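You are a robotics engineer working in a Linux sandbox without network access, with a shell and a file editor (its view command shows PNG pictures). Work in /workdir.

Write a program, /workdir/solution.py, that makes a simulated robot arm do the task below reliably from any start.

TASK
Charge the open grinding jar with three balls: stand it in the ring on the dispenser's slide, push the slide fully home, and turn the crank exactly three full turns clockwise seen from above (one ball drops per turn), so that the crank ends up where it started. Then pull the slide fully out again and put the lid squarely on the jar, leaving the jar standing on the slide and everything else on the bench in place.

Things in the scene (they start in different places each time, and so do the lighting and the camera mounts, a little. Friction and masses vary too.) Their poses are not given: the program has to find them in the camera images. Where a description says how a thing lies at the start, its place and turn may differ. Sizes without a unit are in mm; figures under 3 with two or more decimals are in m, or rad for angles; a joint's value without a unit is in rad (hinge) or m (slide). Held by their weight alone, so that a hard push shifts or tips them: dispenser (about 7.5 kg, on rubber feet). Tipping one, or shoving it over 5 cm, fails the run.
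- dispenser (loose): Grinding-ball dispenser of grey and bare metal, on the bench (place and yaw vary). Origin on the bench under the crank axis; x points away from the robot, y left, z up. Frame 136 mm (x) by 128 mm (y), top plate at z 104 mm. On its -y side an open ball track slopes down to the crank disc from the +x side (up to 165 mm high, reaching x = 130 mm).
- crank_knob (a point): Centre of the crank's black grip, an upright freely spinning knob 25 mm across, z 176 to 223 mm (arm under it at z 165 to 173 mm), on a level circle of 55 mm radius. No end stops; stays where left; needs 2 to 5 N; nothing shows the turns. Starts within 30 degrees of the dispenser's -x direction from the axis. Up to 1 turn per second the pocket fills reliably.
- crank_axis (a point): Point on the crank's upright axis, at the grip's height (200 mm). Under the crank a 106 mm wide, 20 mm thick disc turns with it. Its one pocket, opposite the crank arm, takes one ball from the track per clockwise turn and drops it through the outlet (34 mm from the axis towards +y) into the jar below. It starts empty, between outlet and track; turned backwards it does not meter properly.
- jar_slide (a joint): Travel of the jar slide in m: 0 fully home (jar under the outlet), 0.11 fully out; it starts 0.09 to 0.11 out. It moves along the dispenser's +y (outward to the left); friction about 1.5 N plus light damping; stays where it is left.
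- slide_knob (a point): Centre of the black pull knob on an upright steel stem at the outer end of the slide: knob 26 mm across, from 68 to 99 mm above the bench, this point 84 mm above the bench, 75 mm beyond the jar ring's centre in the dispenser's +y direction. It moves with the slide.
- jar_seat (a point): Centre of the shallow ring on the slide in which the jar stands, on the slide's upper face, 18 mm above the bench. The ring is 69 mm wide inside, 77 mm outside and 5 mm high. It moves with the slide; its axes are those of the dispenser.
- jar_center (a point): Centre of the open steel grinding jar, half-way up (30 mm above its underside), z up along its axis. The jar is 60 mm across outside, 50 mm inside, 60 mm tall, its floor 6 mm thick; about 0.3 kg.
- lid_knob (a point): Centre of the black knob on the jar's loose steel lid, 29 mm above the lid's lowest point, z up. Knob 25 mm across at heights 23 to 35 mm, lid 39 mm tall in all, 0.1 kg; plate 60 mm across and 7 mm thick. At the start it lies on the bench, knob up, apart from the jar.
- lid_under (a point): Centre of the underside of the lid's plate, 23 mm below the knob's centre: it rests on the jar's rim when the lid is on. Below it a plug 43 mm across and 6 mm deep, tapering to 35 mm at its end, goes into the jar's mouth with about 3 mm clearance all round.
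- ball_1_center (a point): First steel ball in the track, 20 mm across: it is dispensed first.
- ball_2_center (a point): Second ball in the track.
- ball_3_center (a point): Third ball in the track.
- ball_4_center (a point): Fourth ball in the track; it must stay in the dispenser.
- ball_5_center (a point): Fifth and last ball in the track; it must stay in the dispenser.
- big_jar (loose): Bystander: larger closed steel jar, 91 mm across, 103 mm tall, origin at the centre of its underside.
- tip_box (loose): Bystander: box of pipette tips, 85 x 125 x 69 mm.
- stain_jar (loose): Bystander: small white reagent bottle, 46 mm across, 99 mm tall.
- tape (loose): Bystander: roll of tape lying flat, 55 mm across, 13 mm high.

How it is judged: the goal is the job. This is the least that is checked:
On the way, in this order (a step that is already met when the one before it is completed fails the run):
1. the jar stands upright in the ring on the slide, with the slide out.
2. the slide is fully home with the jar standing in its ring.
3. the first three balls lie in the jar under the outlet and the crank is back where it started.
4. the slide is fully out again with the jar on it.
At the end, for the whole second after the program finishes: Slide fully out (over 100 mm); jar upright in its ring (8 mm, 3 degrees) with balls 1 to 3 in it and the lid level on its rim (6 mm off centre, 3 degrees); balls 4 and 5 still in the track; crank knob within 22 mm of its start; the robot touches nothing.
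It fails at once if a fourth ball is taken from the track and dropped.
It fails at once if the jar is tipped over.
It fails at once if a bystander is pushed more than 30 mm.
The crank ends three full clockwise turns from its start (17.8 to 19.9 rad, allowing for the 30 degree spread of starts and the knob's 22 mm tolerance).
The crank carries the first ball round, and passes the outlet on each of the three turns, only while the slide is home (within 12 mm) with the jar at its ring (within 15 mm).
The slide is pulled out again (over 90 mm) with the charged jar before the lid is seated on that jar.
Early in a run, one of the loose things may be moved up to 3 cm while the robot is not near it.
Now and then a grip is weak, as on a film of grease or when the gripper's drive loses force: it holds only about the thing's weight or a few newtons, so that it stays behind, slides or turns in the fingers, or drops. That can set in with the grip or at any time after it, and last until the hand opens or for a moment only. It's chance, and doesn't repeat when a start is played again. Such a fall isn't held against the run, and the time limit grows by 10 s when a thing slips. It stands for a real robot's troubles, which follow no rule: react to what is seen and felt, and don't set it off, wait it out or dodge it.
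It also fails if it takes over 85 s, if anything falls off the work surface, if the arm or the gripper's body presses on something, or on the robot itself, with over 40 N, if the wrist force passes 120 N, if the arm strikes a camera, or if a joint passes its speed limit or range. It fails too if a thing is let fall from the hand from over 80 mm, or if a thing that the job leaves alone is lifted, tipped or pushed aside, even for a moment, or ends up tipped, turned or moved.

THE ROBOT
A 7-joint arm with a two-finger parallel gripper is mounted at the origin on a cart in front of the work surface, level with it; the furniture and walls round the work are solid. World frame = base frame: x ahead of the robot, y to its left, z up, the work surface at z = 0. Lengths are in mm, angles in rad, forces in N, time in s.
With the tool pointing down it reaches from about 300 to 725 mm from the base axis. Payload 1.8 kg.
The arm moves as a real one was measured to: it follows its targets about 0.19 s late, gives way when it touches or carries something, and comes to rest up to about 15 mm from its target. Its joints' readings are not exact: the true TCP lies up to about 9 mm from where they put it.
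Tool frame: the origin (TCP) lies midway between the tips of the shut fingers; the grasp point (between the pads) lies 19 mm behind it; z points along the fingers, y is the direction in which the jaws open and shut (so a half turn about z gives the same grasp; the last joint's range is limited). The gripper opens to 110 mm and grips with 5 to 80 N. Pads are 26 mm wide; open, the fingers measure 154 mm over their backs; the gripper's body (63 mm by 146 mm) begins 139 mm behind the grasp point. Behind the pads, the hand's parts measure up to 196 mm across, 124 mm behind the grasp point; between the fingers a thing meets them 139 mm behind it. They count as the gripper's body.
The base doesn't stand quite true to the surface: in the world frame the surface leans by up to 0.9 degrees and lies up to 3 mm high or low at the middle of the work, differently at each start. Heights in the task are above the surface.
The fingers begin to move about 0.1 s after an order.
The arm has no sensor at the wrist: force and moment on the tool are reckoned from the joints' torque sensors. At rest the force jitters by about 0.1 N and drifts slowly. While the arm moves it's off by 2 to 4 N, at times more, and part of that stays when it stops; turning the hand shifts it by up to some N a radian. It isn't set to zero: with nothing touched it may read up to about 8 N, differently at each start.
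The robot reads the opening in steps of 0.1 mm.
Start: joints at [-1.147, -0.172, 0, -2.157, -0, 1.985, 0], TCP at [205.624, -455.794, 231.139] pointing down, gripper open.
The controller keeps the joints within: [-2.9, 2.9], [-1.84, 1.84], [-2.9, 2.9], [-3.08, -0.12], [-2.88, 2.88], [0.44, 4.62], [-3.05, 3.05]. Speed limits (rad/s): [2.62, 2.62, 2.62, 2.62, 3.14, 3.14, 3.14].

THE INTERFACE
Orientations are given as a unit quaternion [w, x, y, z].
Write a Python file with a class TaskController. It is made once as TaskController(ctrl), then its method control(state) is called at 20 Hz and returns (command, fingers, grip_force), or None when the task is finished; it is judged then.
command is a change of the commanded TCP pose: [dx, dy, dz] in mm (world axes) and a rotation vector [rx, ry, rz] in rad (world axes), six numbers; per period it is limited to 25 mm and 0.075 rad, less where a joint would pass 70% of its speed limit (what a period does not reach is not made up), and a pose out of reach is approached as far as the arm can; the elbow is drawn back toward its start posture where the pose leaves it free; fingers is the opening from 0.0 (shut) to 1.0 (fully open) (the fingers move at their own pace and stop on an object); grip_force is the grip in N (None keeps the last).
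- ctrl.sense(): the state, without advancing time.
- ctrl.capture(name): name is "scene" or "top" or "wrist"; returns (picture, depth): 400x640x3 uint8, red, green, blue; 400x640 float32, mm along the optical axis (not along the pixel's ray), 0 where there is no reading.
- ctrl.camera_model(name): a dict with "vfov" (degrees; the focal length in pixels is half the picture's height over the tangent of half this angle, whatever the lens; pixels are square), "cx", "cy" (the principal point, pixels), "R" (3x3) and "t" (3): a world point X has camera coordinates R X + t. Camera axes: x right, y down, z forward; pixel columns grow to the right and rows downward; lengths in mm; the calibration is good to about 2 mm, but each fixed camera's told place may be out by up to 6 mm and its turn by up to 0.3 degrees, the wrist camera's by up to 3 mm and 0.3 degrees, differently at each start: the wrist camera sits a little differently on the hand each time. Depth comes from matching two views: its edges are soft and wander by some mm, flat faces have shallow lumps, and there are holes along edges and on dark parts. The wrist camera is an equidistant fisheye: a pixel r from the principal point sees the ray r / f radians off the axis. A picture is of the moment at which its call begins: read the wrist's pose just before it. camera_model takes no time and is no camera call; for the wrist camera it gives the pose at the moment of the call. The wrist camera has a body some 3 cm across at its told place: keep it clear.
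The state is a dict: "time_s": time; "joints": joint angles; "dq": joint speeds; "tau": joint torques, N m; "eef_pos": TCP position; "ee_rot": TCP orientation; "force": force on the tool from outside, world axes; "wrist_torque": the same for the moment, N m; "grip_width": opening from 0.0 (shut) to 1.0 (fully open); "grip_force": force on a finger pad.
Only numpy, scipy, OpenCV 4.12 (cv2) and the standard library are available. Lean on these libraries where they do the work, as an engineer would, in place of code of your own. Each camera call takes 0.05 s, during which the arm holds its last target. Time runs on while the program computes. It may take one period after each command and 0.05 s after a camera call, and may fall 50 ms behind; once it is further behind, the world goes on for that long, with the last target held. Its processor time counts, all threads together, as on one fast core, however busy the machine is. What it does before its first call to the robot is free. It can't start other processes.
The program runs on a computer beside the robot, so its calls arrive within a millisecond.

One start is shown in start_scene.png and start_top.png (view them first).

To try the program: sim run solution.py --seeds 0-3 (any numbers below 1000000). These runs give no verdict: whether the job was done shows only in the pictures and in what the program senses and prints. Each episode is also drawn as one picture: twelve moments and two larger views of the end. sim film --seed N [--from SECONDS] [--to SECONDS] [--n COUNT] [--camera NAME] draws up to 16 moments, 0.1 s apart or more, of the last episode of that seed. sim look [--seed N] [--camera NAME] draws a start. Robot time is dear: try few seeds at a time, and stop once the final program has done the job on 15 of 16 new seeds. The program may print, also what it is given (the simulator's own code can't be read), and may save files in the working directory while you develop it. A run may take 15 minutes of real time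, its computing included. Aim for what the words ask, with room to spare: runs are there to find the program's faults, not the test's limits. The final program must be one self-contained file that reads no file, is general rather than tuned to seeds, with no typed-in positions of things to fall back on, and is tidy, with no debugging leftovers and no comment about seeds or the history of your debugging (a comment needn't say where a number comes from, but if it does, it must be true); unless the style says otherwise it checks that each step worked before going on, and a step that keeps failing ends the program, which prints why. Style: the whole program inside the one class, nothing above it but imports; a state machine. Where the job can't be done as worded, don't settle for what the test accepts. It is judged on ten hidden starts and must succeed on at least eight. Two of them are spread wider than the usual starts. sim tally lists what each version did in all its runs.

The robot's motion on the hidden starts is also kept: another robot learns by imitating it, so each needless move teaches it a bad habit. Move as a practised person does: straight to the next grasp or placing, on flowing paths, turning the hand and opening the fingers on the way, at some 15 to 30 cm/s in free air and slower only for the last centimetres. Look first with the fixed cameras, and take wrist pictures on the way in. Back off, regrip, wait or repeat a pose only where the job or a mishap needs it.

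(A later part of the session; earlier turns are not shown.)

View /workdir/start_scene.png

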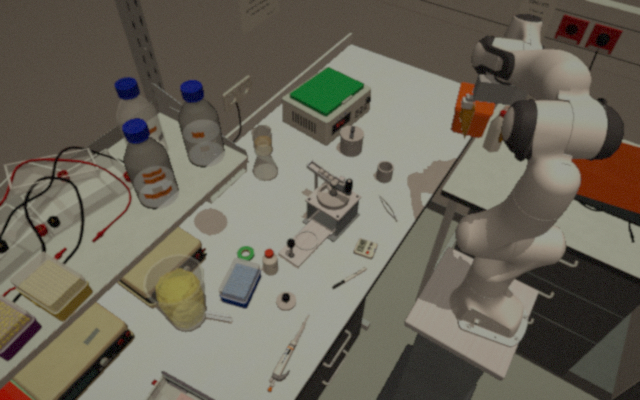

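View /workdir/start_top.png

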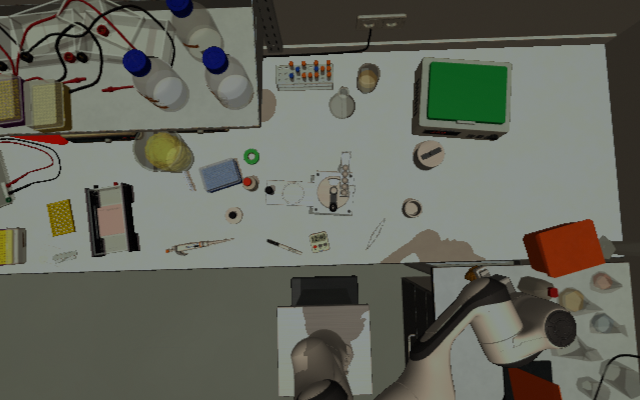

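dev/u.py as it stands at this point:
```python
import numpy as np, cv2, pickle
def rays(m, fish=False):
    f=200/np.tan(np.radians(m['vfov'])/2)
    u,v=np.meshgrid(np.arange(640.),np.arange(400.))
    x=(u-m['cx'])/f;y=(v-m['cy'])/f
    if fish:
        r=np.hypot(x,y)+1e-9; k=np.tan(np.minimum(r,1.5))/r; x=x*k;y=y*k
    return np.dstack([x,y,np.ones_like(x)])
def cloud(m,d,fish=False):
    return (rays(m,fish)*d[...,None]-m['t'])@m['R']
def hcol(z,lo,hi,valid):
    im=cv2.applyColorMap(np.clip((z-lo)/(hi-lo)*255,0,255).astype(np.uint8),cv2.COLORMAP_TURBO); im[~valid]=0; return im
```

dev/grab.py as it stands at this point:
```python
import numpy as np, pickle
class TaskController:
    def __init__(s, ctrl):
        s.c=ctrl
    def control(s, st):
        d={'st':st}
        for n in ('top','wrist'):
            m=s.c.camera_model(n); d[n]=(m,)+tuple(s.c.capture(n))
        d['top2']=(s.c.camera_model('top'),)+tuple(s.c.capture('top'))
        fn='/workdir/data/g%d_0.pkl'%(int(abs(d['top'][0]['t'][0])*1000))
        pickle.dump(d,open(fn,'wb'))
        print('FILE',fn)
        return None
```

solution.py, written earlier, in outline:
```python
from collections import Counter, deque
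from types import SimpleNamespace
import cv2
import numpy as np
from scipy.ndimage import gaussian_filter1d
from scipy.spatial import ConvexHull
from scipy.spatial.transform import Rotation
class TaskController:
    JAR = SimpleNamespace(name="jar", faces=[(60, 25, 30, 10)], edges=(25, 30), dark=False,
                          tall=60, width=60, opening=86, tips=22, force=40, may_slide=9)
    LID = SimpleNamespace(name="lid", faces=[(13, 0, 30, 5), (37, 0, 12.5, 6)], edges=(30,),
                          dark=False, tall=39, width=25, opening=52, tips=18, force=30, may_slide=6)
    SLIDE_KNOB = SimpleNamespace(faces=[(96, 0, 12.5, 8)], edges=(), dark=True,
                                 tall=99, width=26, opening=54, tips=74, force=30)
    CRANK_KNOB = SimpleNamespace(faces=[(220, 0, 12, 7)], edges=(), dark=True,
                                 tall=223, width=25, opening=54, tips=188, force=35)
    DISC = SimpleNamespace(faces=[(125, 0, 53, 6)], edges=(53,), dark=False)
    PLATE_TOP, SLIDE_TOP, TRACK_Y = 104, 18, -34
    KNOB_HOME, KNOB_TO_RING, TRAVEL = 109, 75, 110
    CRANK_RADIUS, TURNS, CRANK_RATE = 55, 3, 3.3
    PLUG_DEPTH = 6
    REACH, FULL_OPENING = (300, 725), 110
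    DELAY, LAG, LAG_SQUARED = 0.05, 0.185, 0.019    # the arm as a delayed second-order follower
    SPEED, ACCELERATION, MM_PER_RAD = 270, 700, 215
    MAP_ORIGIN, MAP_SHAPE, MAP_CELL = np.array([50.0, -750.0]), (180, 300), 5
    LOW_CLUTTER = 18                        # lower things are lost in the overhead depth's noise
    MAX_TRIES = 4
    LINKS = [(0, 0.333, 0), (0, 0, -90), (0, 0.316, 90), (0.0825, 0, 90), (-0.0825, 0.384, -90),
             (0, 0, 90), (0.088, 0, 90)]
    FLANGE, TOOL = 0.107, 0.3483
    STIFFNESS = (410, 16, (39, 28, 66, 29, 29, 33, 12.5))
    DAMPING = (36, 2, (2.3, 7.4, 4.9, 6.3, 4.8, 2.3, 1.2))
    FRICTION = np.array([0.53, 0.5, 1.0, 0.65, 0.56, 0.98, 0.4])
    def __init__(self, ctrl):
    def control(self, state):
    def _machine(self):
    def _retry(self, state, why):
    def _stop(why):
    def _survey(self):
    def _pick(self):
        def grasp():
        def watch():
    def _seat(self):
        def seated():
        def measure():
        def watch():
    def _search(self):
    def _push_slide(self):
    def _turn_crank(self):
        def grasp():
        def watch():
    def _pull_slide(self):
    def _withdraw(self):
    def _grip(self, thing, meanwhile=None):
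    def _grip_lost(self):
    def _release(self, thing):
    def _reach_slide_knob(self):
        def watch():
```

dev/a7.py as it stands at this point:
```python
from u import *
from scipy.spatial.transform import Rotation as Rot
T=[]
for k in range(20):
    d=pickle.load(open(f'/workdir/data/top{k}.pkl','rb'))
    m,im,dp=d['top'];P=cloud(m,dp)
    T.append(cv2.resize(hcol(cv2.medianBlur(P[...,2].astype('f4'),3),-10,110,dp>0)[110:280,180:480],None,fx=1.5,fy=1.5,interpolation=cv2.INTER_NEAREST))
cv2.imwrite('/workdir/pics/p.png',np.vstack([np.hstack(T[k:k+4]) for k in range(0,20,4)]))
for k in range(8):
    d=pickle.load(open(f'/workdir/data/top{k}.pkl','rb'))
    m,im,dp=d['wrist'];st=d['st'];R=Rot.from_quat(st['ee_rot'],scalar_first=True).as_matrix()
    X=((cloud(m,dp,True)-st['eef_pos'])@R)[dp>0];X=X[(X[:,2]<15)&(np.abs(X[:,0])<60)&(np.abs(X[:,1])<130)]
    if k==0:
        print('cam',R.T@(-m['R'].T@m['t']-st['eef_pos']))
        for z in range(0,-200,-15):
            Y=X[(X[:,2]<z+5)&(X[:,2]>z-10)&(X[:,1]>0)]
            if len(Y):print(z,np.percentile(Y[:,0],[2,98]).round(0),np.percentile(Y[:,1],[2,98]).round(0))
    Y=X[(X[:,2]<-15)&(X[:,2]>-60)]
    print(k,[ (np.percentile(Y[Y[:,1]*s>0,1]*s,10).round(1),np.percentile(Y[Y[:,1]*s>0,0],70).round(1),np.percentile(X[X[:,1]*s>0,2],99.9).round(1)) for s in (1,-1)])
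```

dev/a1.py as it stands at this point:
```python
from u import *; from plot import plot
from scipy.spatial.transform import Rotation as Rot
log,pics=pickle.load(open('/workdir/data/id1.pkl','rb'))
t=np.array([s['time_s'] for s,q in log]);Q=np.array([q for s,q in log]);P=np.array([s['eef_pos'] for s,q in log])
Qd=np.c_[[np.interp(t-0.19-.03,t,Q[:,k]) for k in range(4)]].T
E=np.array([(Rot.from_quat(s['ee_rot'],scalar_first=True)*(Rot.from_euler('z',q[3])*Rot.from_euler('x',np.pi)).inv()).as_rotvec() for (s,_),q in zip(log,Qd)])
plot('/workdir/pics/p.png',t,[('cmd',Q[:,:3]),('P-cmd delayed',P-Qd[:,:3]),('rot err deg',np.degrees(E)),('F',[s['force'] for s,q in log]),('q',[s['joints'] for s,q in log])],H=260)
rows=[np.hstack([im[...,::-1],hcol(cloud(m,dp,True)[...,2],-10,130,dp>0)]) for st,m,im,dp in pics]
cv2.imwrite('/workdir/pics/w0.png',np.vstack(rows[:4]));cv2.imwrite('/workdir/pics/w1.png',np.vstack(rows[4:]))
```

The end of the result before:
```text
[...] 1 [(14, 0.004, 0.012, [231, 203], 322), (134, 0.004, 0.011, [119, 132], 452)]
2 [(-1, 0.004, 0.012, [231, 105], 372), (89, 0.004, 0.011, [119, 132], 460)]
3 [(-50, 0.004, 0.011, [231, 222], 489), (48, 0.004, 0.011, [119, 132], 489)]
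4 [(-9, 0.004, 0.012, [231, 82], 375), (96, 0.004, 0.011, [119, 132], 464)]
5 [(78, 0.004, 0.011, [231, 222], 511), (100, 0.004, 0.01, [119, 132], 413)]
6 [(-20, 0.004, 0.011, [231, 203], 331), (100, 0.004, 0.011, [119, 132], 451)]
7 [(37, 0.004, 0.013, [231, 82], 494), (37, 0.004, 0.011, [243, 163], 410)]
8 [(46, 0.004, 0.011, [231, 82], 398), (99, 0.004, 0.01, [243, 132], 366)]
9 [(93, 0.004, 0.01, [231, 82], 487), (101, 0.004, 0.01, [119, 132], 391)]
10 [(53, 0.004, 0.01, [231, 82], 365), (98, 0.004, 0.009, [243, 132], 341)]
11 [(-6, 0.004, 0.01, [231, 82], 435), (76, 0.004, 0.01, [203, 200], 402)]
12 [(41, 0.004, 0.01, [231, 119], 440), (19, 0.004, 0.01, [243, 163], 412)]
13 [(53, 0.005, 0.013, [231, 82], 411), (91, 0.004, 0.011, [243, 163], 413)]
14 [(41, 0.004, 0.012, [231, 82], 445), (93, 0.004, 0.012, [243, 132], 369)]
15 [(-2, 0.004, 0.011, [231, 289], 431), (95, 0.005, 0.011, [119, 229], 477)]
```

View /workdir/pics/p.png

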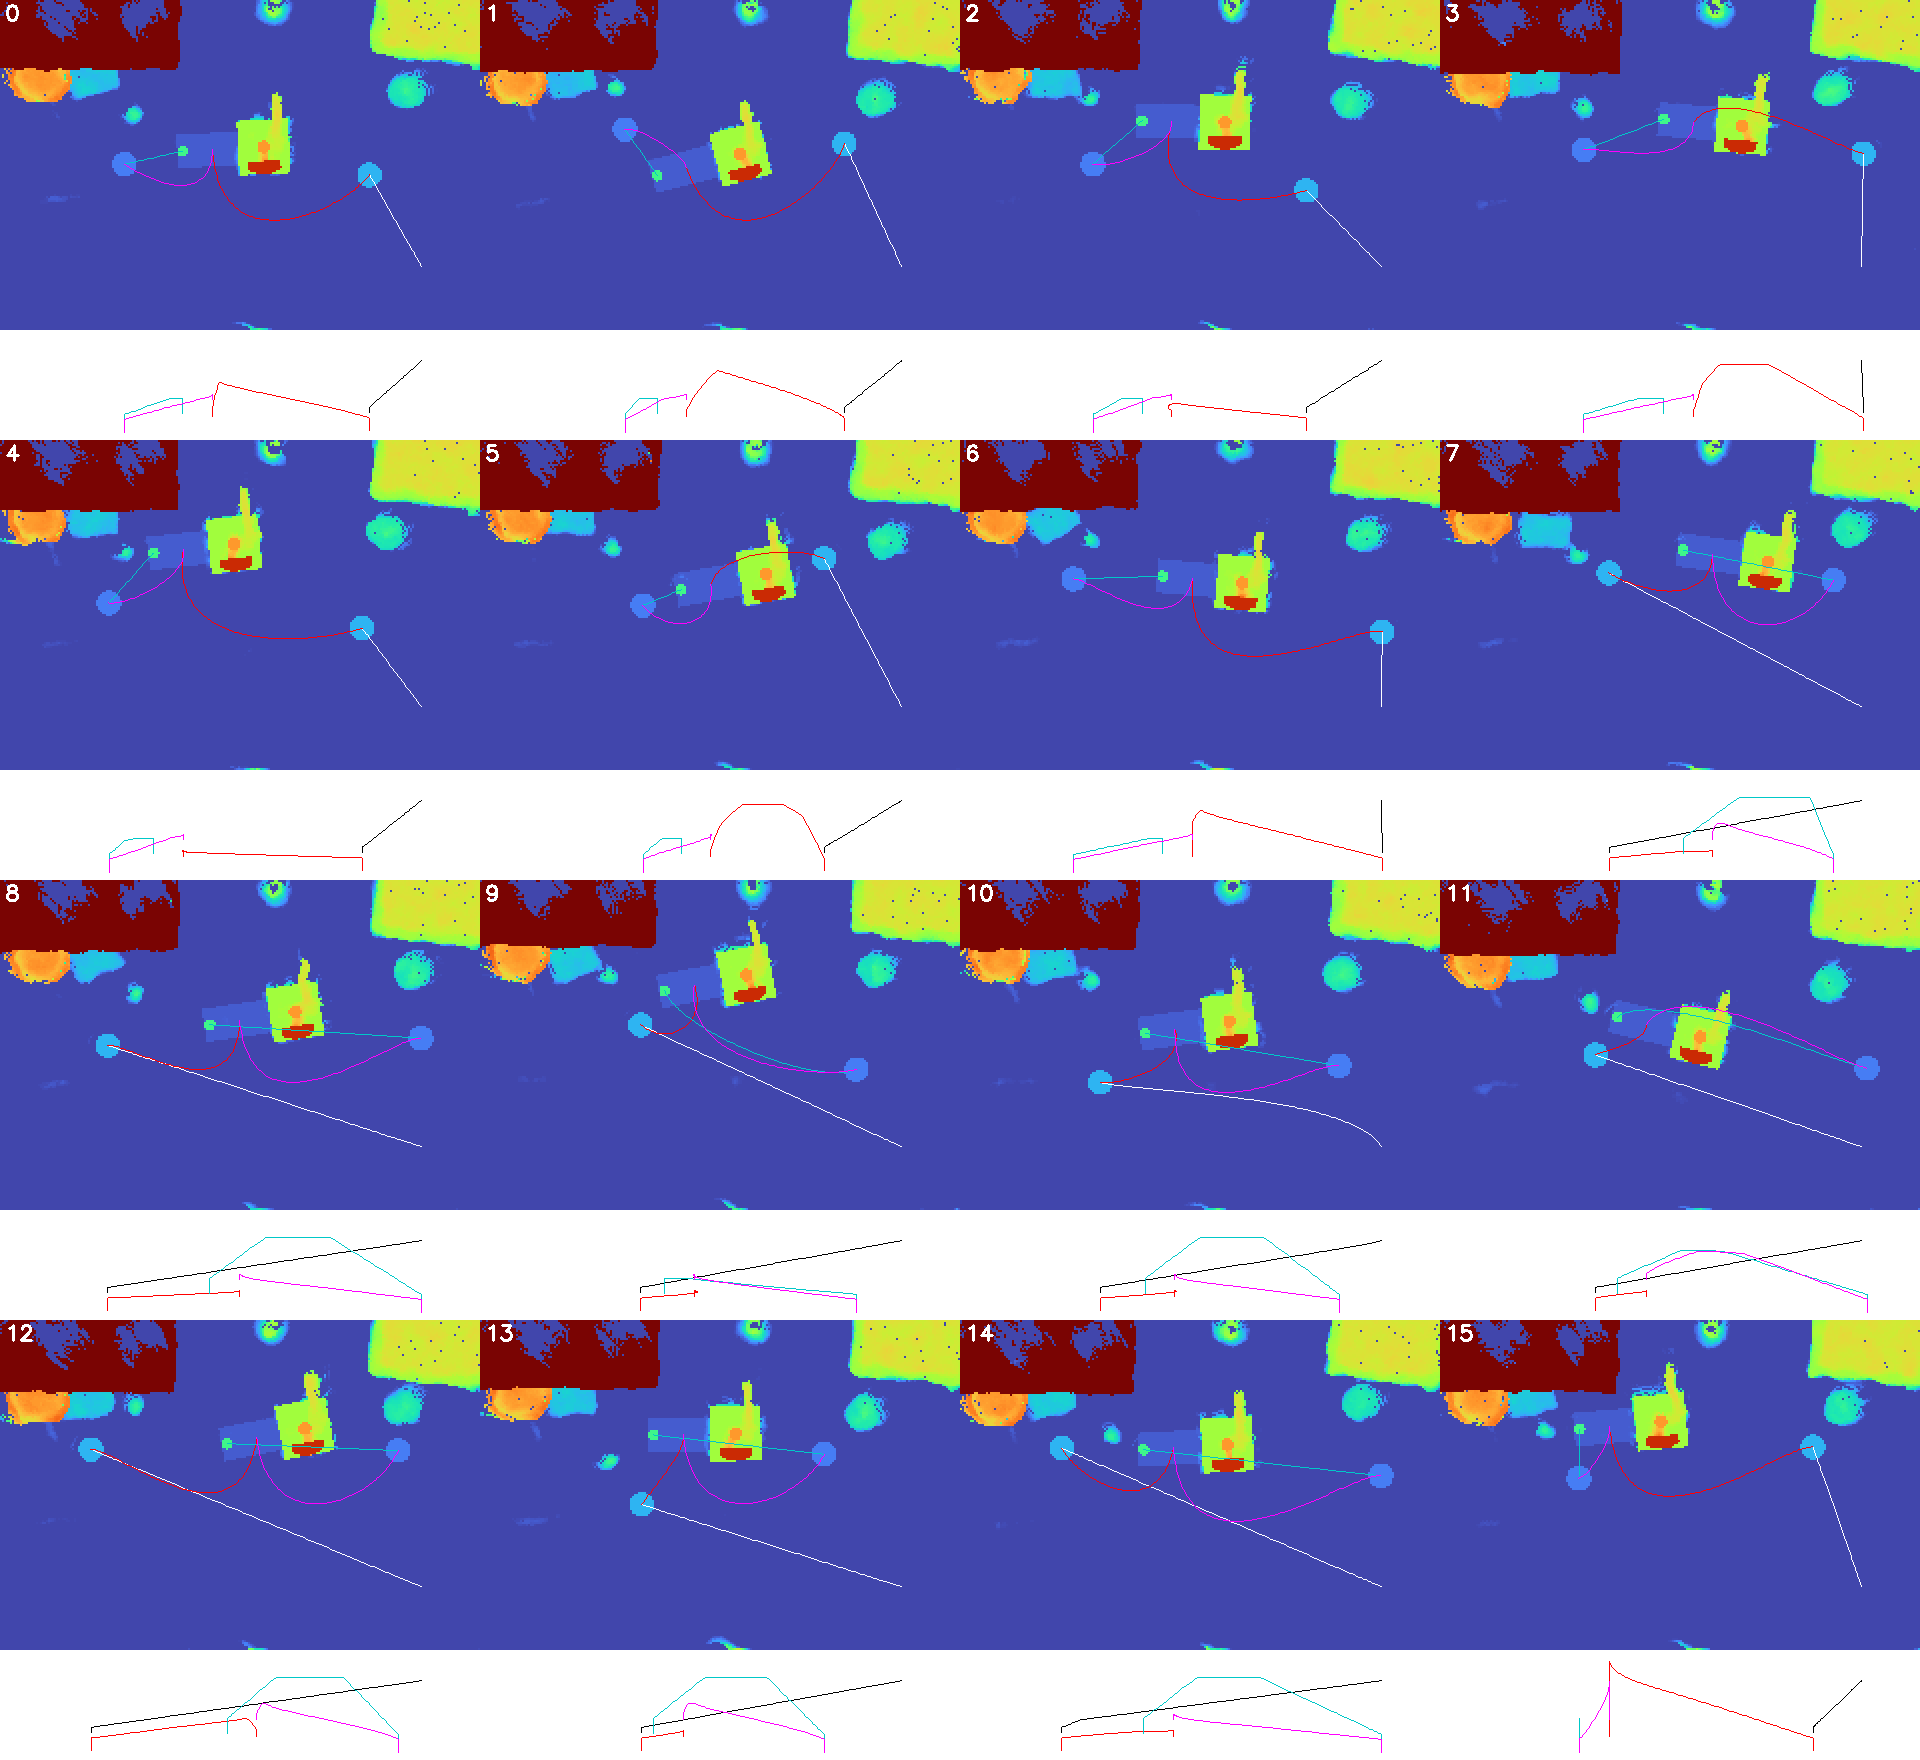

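```bash
cd /workdir; cat > dev/a12.py <<'E'
from u import *
for k in (0,1):
  d=pickle.load(open(f'/workdir/data/top{k}.pkl','rb'))
  for n in ('top','scene'):
    m,im,dp=d[n];P=cloud(m,dp)[dp>0];P=P[(P[:,0]>560)&(P[:,0]<900)&(P[:,1]>100)&(P[:,1]<700)&(P[:,2]>250)]
    print(n,np.histogram(P[:,2],np.arange(250,700,20))[0])
    S=P[P[:,2]<460];print(np.percentile(S[:,0],[.1,.5,2]),np.percentile(S[:,1],[.1,.5,2]))
    S=P[P[:,2]>460];print(np.percentile(S[:,0],[.1,.5,2]),np.percentile(S[:,1],[.1,.5,2]))
m,im,dp=d['scene'];P=cloud(m,dp)[dp>0];P=P[(P[:,1]>150)&(P[:,1]<500)]
I=np.zeros((800,800,3),np.uint8)
for p in P:
    if 200<p[0]<1000 and -50<p[2]<750: I[int(749-p[2]),int(p[0]-200)]=255
for x in range(0,800,100):cv2.putText(I,str(x+200),(x,790),0,.4,(0,255,255));cv2.putText(I,str(x),(0,749-x),0,.4,(0,255,255))
cv2.imwrite('/workdir/pics/p.png',I)
E
python3 dev/a12.py; sim film --seed 0 --from 5 --to 10 --n 4
```

View /workdir/pics/p.png

View /workdir/pics/film_23_0.png

```text
top [  11    5   15   63   95 4089 5428  886  990 1373  583  650  724  994
  851  314  272  660    0    0    0    0]
[698.47186418 700.09413471 702.1353408 ] [148.1368065  151.40033183 159.28827612]
[738.23733213 740.01116485 742.74443755] [161.96627729 163.22631189 168.4708228 ]
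scene [   3    8    5   68  220 8496 2896 1615 1741 1726  865  896  724  977
  713  277  480  346    0    0    0    0]
[682.93004385 686.27244277 688.76587265] [137.83393319 149.74147665 180.7138792 ]
[727.3271919  729.31808196 730.83891003] [173.45583632 181.30858564 194.2431598 ]
top [   2   13   43  102  216 8844 1342  999 1162  921  874  595  837 1020
  721  252  623  303    0    0    0    0]
[693.42700132 695.01886969 697.38620107] [155.02079464 157.51590491 163.47019807]
[734.98196889 736.56203194 738.49111766] [173.42529656 174.86960736 179.66638805]
scene [   7   10   42  104  335 9645 1453 1642 1591  761  874  641  838  868
  444  278  540    0    0    0    0    0]
[694.41389979 696.22067594 698.89947082] [143.5927426  157.80975543 186.88514932]
[738.45190112 739.80123007 741.95276495] [162.70674479 183.6266221  200.04872964]
picture: /workdir/pics/part_0_0.png
```

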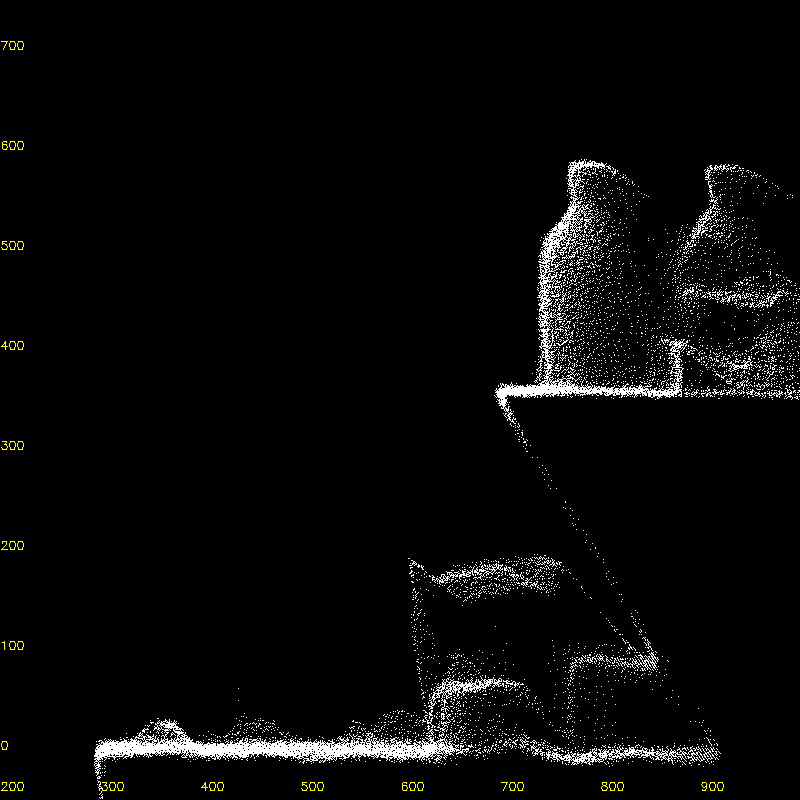

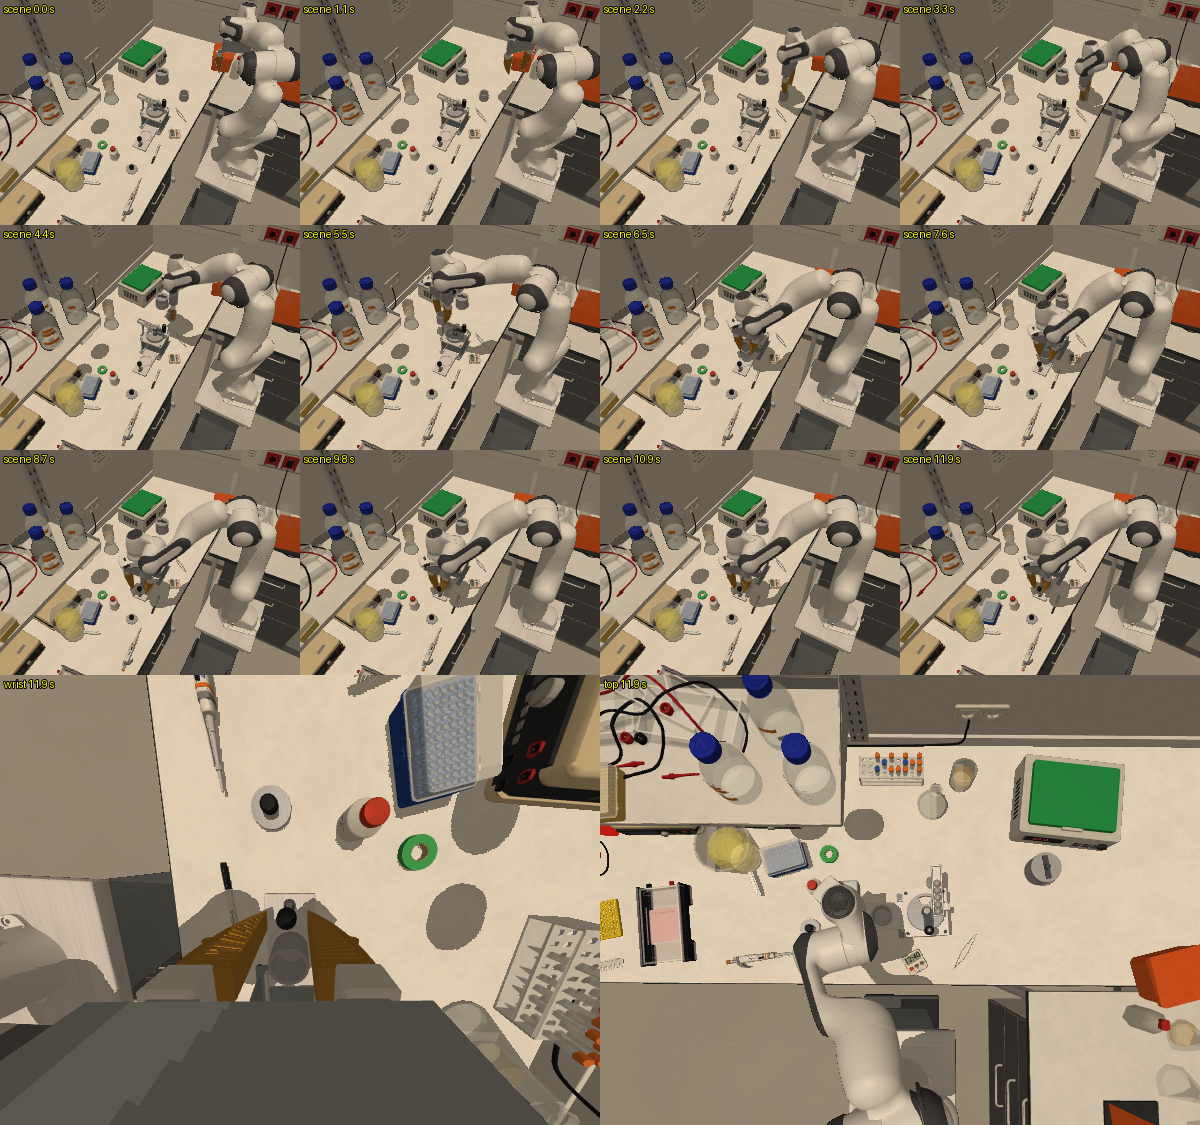

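```bash
cd /workdir; rm pics/look_*; mkdir -p data/looks; for s in $(seq 20 99); do f=$(sim look --seed $s --camera top | awk '{print $2}'); mv $f data/looks/$s.png; done; python3 -c "
import cv2,numpy as np
I=[]
for s in range(20,100):
    i=cv2.imread(f'data/looks/{s}.png')[95:275,190:470].copy();i=cv2.resize(i,None,fx=.86,fy=.86,interpolation=cv2.INTER_AREA);cv2.putText(i,str(s),(110,14),0,.5,(0,0,255));I.append(i)
cv2.imwrite('pics/m.png',np.vstack([np.hstack(I[k:k+8]) for k in range(0,80,8)]))"
```

View /workdir/pics/m.png

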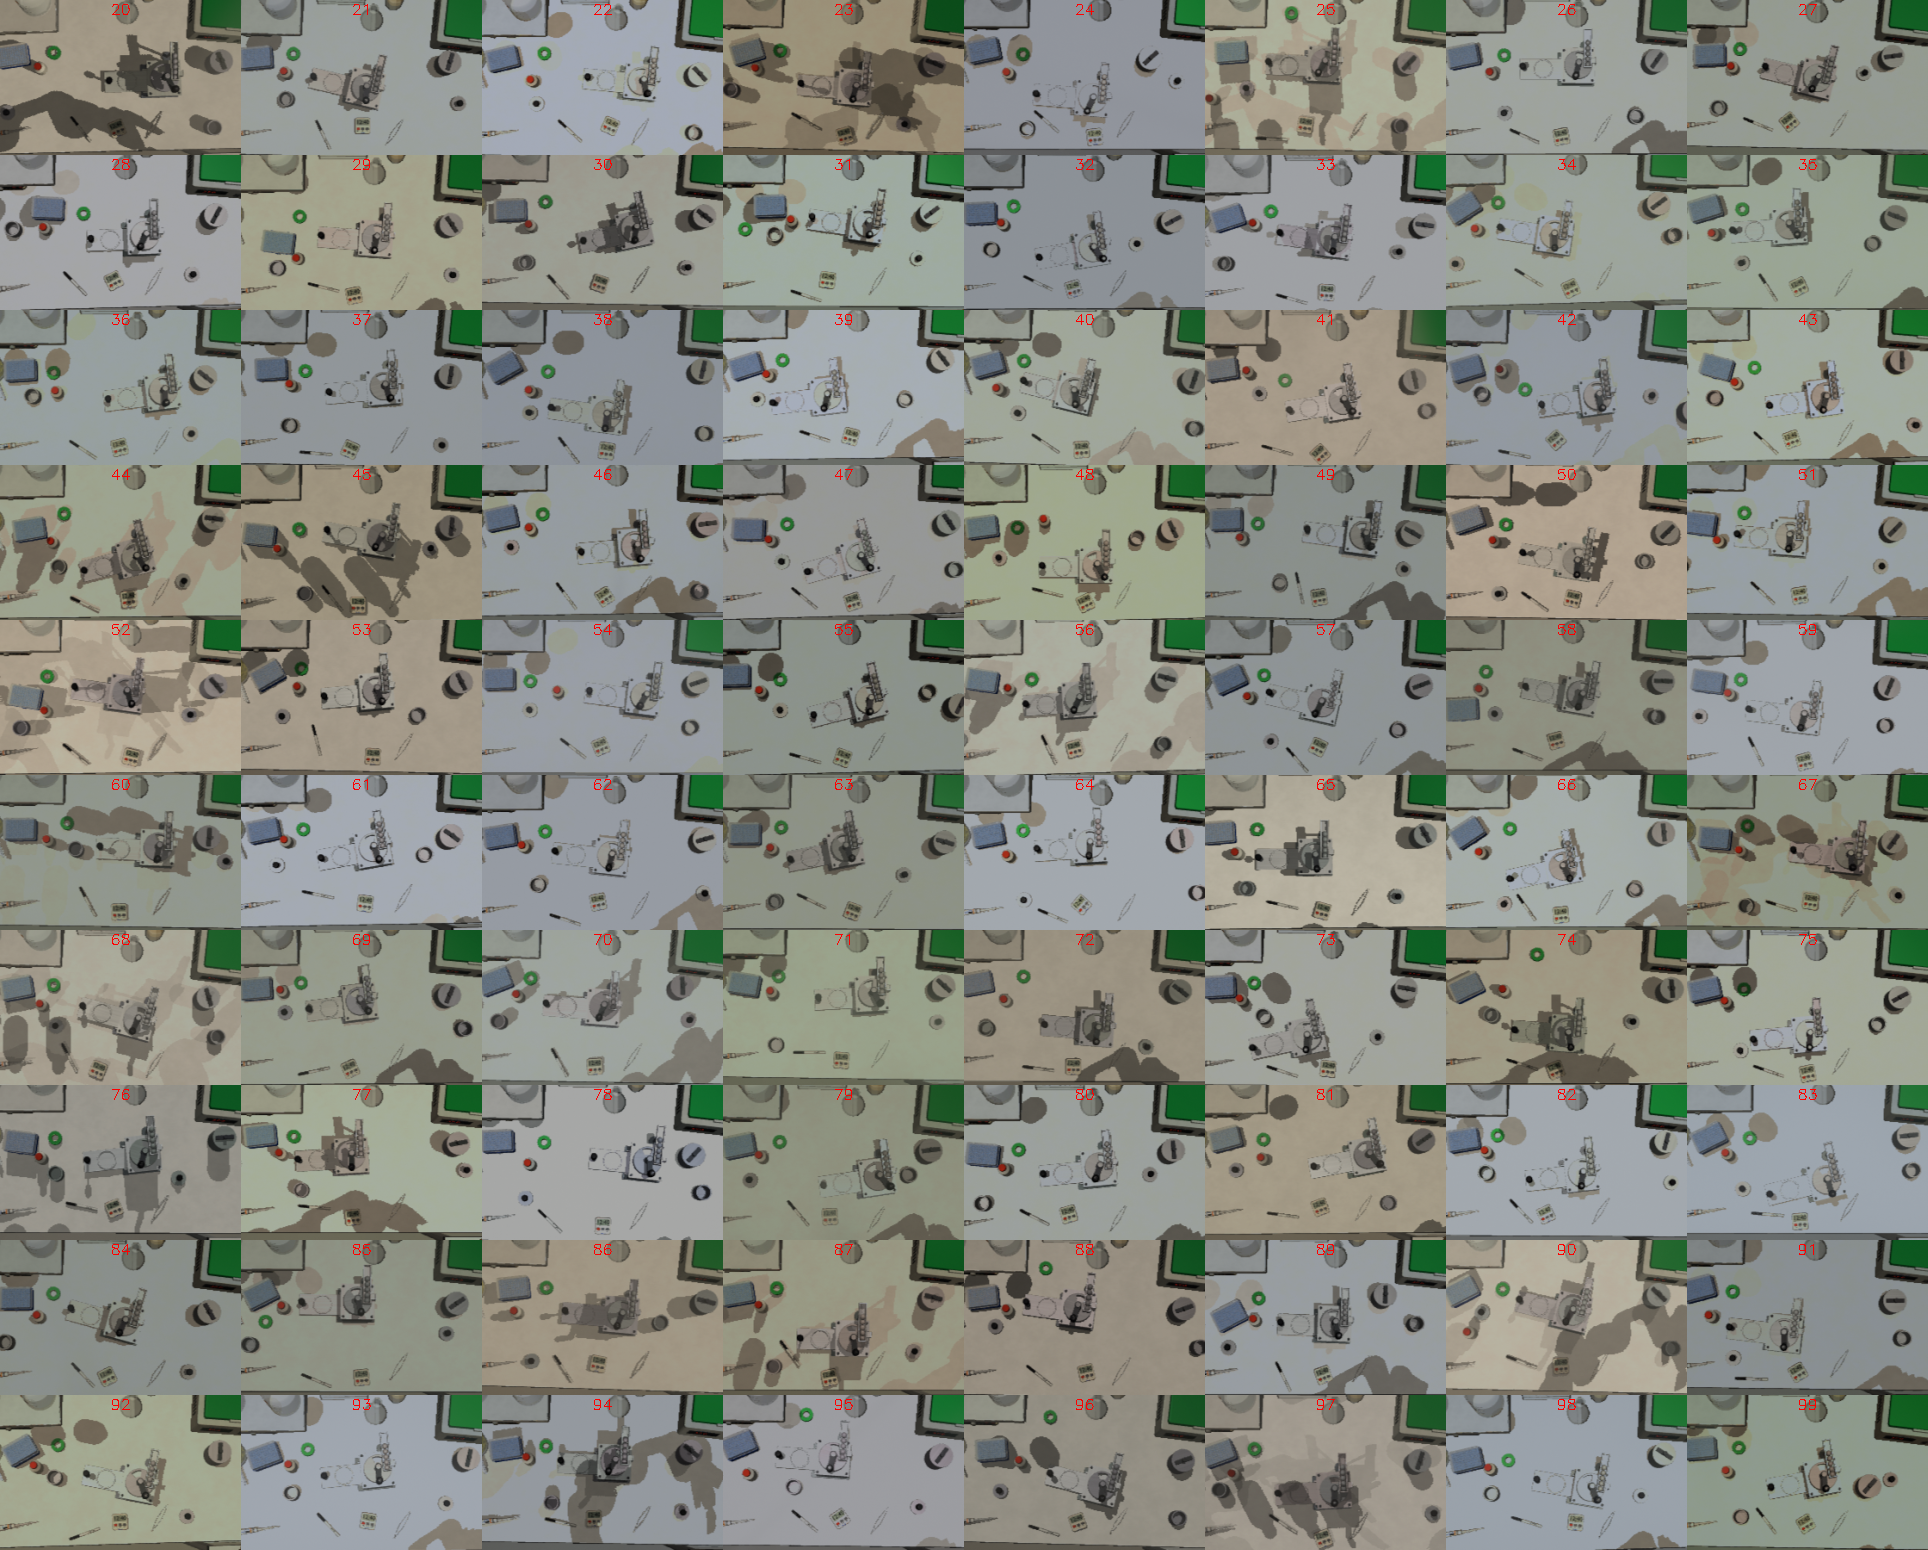

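```bash
cd /workdir; sim run dev/grab.py --seeds 26,88,95,31,60,51,85,94,20,23,45,67,97,24,73,28,92,56 > data/out.txt; tail -2 data/out.txt; awk '/^seed [0-9]+: /{s=$2; sub(":","",s)} /FILE/{print "mv",$2,"data/top"s".pkl"}' data/out.txt | sh
cat > dev/surv.py <<'E'
from u import *; import sys,time,glob,re
from types import SimpleNamespace
sys.path.insert(0,'/workdir'); from solution import TaskController as T
ims=[]
for k in sorted(int(re.findall(r'top(\d+)',f)[0]) for f in glob.glob('/workdir/data/top*.pkl')):
  d=pickle.load(open(f'/workdir/data/top{k}.pkl','rb'));o=[]
  for nm in ('top','top2'):
    c=T(SimpleNamespace(sense=lambda:d['st'],camera_model=lambda n:d[nm][0],capture=lambda n:d[nm][1:]))
    v=c._look('top');ok=c._spot_dispenser(v)
    if not ok: print(k,nm,'NO DISP',getattr(c,'_dbg',0));continue
    j,l=c._spot_jar(v),c._spot_lid(v);o.append((c.axis,c.knob,j,l))
    if j is None or l is None: print(k,nm,'MISSING',j,l)
  if len(o)==2 and all(p is not None for p in o[0]+o[1]):
    out=c.knob+c._outward(c.yaw)*(110-c._slide_travel())
    print(k,c.axis[:2].round(),round(np.degrees(c.yaw)),round(c._slide_travel()),'knob out',out[:2].round(),j[:2],l[:2],'diff',np.abs(np.array(o[0])-o[1]).max(1).round())
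  if k>=20:
    im=d['top'][1][...,::-1].copy()
    for p,col in zip(o[0] if o else [],[(0,0,255),(0,255,255),(0,255,0),(255,0,255)]):
      if p is None: continue
      q=v.R@(p-v.eye);u=v.centre+v.focal*q[:2]/q[2];cv2.circle(im,tuple(int(a*8) for a in u),13*8,col,1,cv2.LINE_AA,3)
    im=cv2.resize(im[100:280,175:485],None,fx=1.5,fy=1.5);cv2.putText(im,str(k),(200,20),0,.6,(0,0,255));ims.append(im)
while len(ims)%4:ims.append(ims[0]*0)
cv2.imwrite('/workdir/pics/p.png',np.vstack([np.hstack(ims[k:k+4]) for k in range(0,len(ims),4)]))
E
python3 dev/surv.py
```

View /workdir/pics/p.png

```text
    FILE /workdir/data/g3963_0.pkl
18 run
0 [506. -62.] 3 93 knob out [494. 157.] [ 435 -329] [462 286] diff [2. 0. 3. 0.]
1 [488. -56.] 14 107 knob out [434. 157.] [ 513 -314] [549 235] diff [2. 1. 0. 0.]
2 [565. -65.] -2 99 knob out [571. 154.] [ 396 -266] [462 265] diff [2. 0. 3. 0.]
3 [ 556. -158.] -5 89 knob out [576.  60.] [ 492 -461] [498 238] diff [2. 0. 3. 0.]
4 [612.  10.] 6 95 knob out [588. 228.] [ 405 -305] [465 325] diff [2. 0. 3. 0.]
5 [ 535. -116.] 10 105 knob out [498.  99.] [ 579 -263] [459 190] diff [2. 0. 3. 0.]
6 [ 516. -110.] -5 92 knob out [533. 109.] [ 390 -458] [525 313] diff [2. 0. 3. 0.]
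7 [ 569. -221.] -8 104 knob out [598.  -4.] [537 175] [ 522 -386] diff [2. 0. 3. 0.]
8 [ 546. -140.] 9 107 knob out [511.  76.] [459 331] [ 477 -455] diff [4. 0. 3. 0.]
9 [635. -68.] 11 98 knob out [593. 147.] [510 196] [ 399 -344] diff [1. 0. 0. 0.]
10 [518. -74.] 8 100 knob out [489. 144.] [366 247] [ 408 -350] diff [2. 0. 0. 0.]
11 [482. -54.] -13 105 knob out [531. 159.] [435 208] [ 402 -470] diff [2. 0. 0. 0.]
12 [ 600. -167.] 10 91 knob out [560.  48.] [549 367] [ 546 -398] diff [2. 0. 3. 0.]
13 [590. -41.] 2 96 knob out [585. 178.] [411 193] [ 537 -263] diff [2. 1. 0. 0.]
14 [560. -70.] 3 99 knob out [548. 149.] [549 343] [ 483 -455] diff [2. 0. 3. 0.]
15 [619.  46.] 6 94 knob out [597. 264.] [ 558 -335] [477 250] diff [1. 0. 3. 0.]
16 [ 532. -140.] 13 91 knob out [482.  74.] [ 351 -359] [387 154] diff [1. 0. 3. 0.]
17 [503. -95.] 2 99 knob out [494. 124.] [ 396 -350] [519 397] diff [1. 1. 0. 0.]
18 [ 566. -149.] 11 98 knob out [522.  66.] [ 339 -395] [486 379] diff [2. 1. 0. 0.]
19 [528.  73.] 13 89 knob out [477. 286.] [612 262] [ 579 -299] diff [1. 0. 0. 0.]
20 [ 565. -224.] 1 101 knob out [562.  -6.] [ 375 -422] [450 391] diff [2. 0. 0. 0.]
23 [ 536. -104.] -2 100 knob out [545. 114.] [519 382] [ 399 -308] diff [5. 0. 3. 3.]
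24 [481. -48.] -4 104 knob out [497. 170.] [366 205] [ 552 -380] diff [2. 0. 0. 0.]
26 [622. -83.] 0 100 knob out [622. 136.] [ 429 -314] [444 208] diff [1. 0. 3. 0.]
28 [ 558. -140.] 2 93 knob out [551.  78.] [603 367] [ 411 -332] diff [0. 1. 0. 0.]
31 [ 614. -137.] -7 106 knob out [642.  80.] [576 229] [ 486 -344] diff [2. 1. 0. 0.]
45 [ 612. -119.] -10 96 knob out [652.  96.] [405 175] [ 579 -326] diff [0. 0. 0. 0.]
51 [581.  16.] -3 88 knob out [592. 234.] [468 442] [ 483 -350] diff [1. 1. 0. 0.]
56 [577. -31.] 3 93 knob out [566. 188.] [ 396 -365] [438 445] diff [1. 0. 3. 0.]
60 [ 594. -164.] -2 106 knob out [601.  55.] [594 148] [ 555 -440] diff [2. 1. 3. 0.]
67 [ 577. -174.] -6 103 knob out [599.  44.] [381 223] [ 426 -377] diff [2. 1. 0. 0.]
73 [474.   4.] 12 103 knob out [427. 218.] [558 184] [ 477 -275] diff [2. 1. 0. 0.]
85 [634. -23.] -1 104 knob out [637. 196.] [474 400] [ 519 -380] diff [2. 0. 3. 0.]
88 [629.  -6.] -7 89 knob out [656. 211.] [ 495 -482] [564 322] diff [2. 1. 0. 0.]
92 [515. -96.] -13 95 knob out [565. 117.] [555 232] [ 387 -290] diff [1. 1. 3. 3.]
94 [605. -70.] -1 96 knob out [608. 149.] [447 175] [ 417 -344] diff [2. 1. 3. 0.]
95 [623.  -8.] -3 94 knob out [634. 210.] [516 139] [ 441 -347] diff [1. 1. 6. 0.]
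97 [528. -86.] 4 100 knob out [514. 132.] [531 355] [ 441 -485] diff [0. 0. 3. 0.]
```

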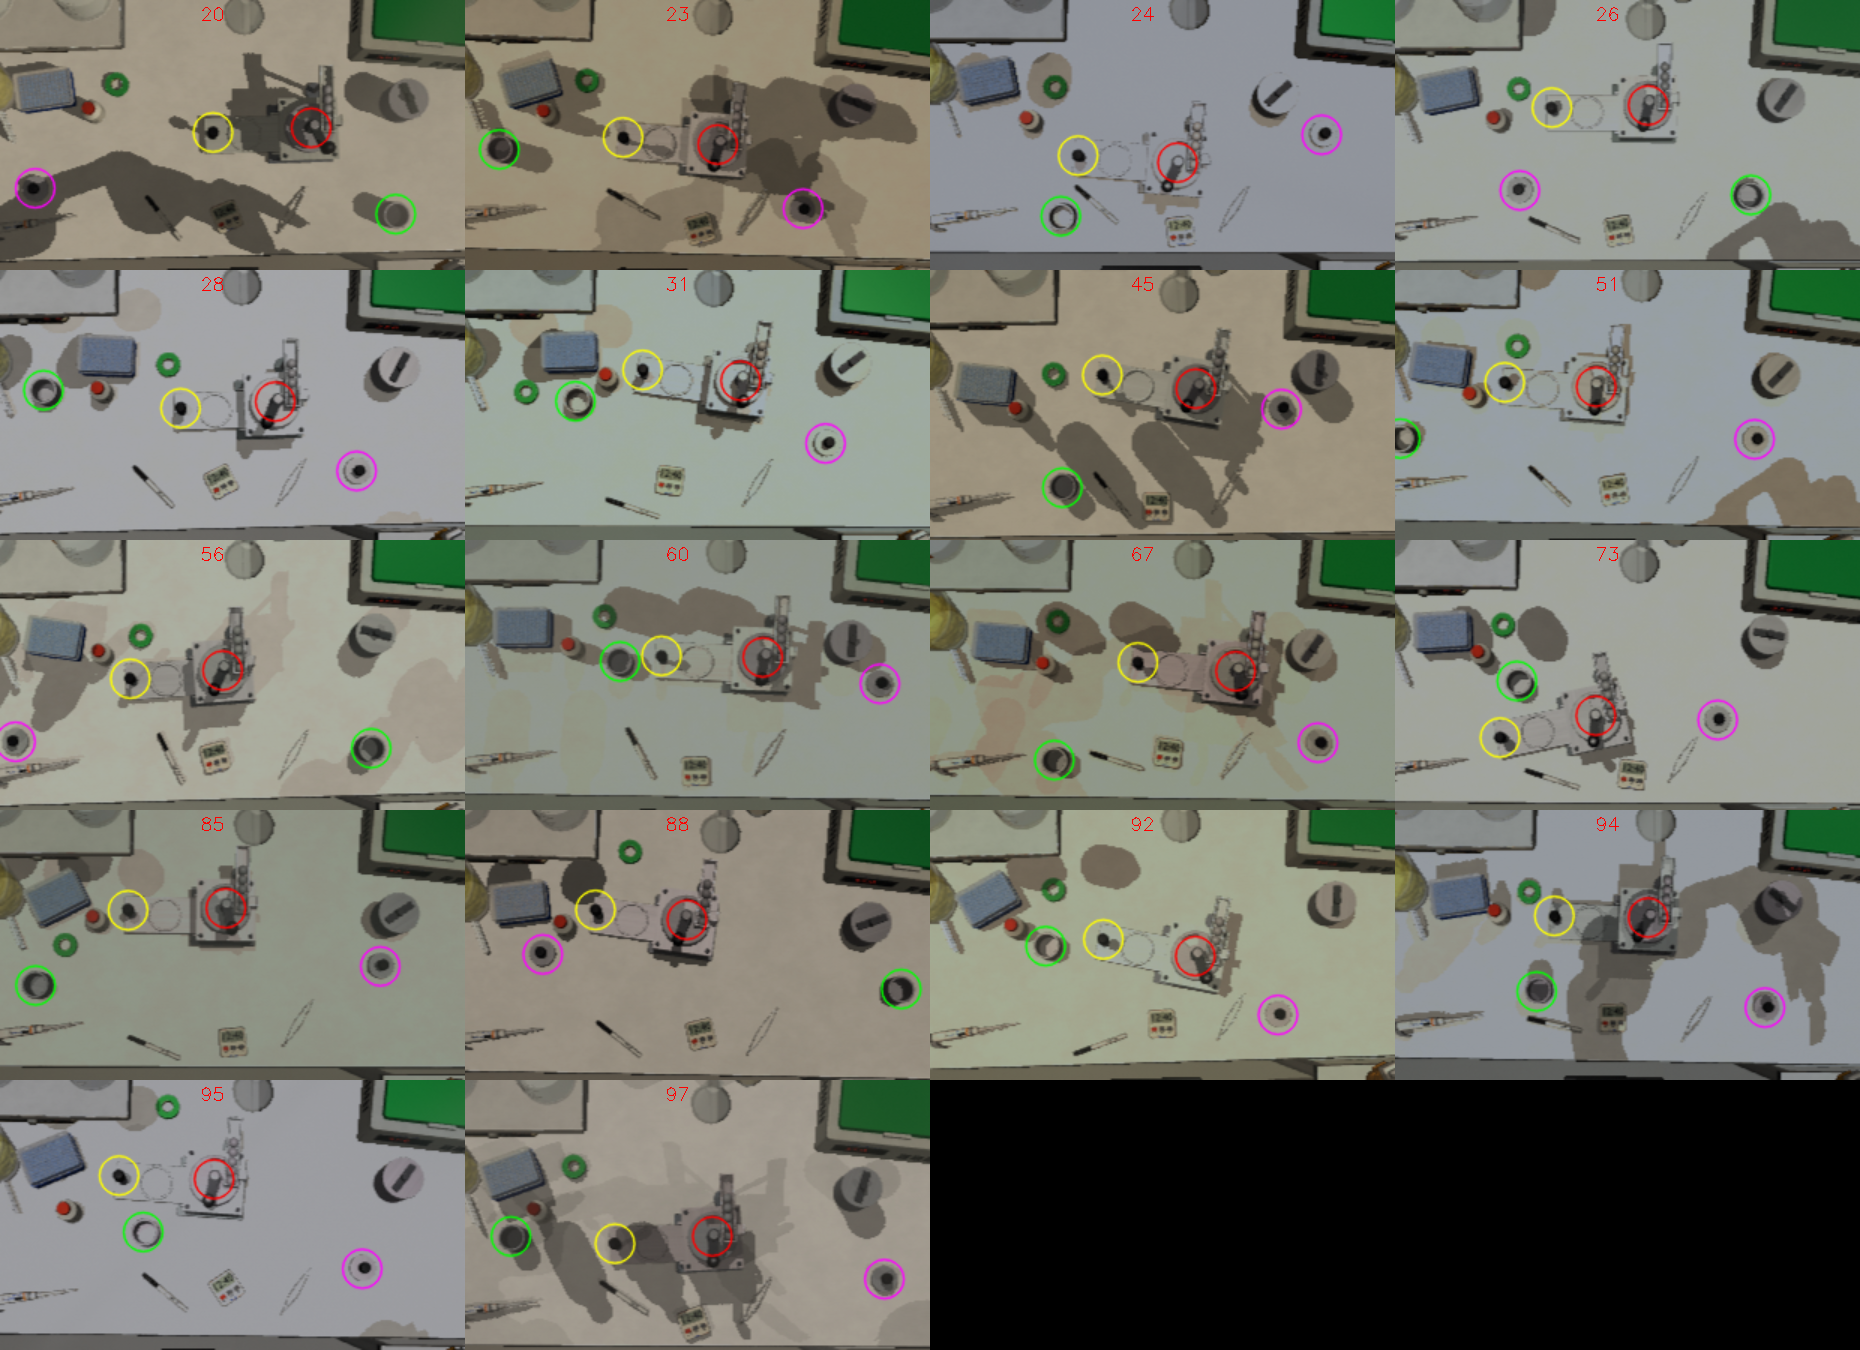

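```bash
cd /workdir; cat > dev/a13.py <<'E'
from u import *
from scipy.spatial.transform import Rotation as Rot
S=[]
for k in (0,1):
    d=pickle.load(open(f'/workdir/data/top{k}.pkl','rb'));S.append((d['st'],)+d['scene'])
    S.append((d['st'],)+d['top'])
for f in ('run0','osc'):
  for p in pickle.load(open(f'/workdir/data/{f}.pkl','rb'))['pics']:
    if p['n']=='top':S.append((p['st'],p['m'],p['rgb'],p['d']))
X=[]
for st,m,im,dp in S:
    R=Rot.from_quat(st['ee_rot'],scalar_first=True).as_matrix();g=cv2.dilate(dp,np.ones((3,3)))-cv2.erode(dp,np.ones((3,3)))
    X.append(((cloud(m,dp)-st['eef_pos'])@R)[(dp>0)&(g<45)])
X=np.vstack(X);T=[]
for lo,hi in [(140,170),(170,200),(200,220),(220,240),(240,260),(260,280),(280,300),(300,330),(330,380),(380,460)]:
    I=np.zeros((330,330,3),np.uint8)
    for g in range(-100,101,50):cv2.line(I,(165+g,0),(165+g,330),(70,70,0));cv2.line(I,(0,165+g),(330,165+g),(70,70,0))
    Y=X[(-X[:,2]>lo)&(-X[:,2]<hi)&(np.abs(X[:,:2]).max(1)<160)]
    for p in Y:cv2.circle(I,(int(165+p[0]),int(165+p[1])),1,(255,255,255),-1)
    cv2.putText(I,'%d-%d x right y down'%(lo,hi),(5,15),0,.5,(0,255,255));T.append(I)
a=np.vstack([np.hstack(T[:5]),np.hstack(T[5:])])
cv2.imwrite('/workdir/pics/p.png',a)
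E
python3 dev/a13.py; sim film --seed 0 --from 9 --to 9.1 --n 1 --camera scene
```

View /workdir/pics/p.png

```text
picture: /workdir/pics/part_1_0.png
```

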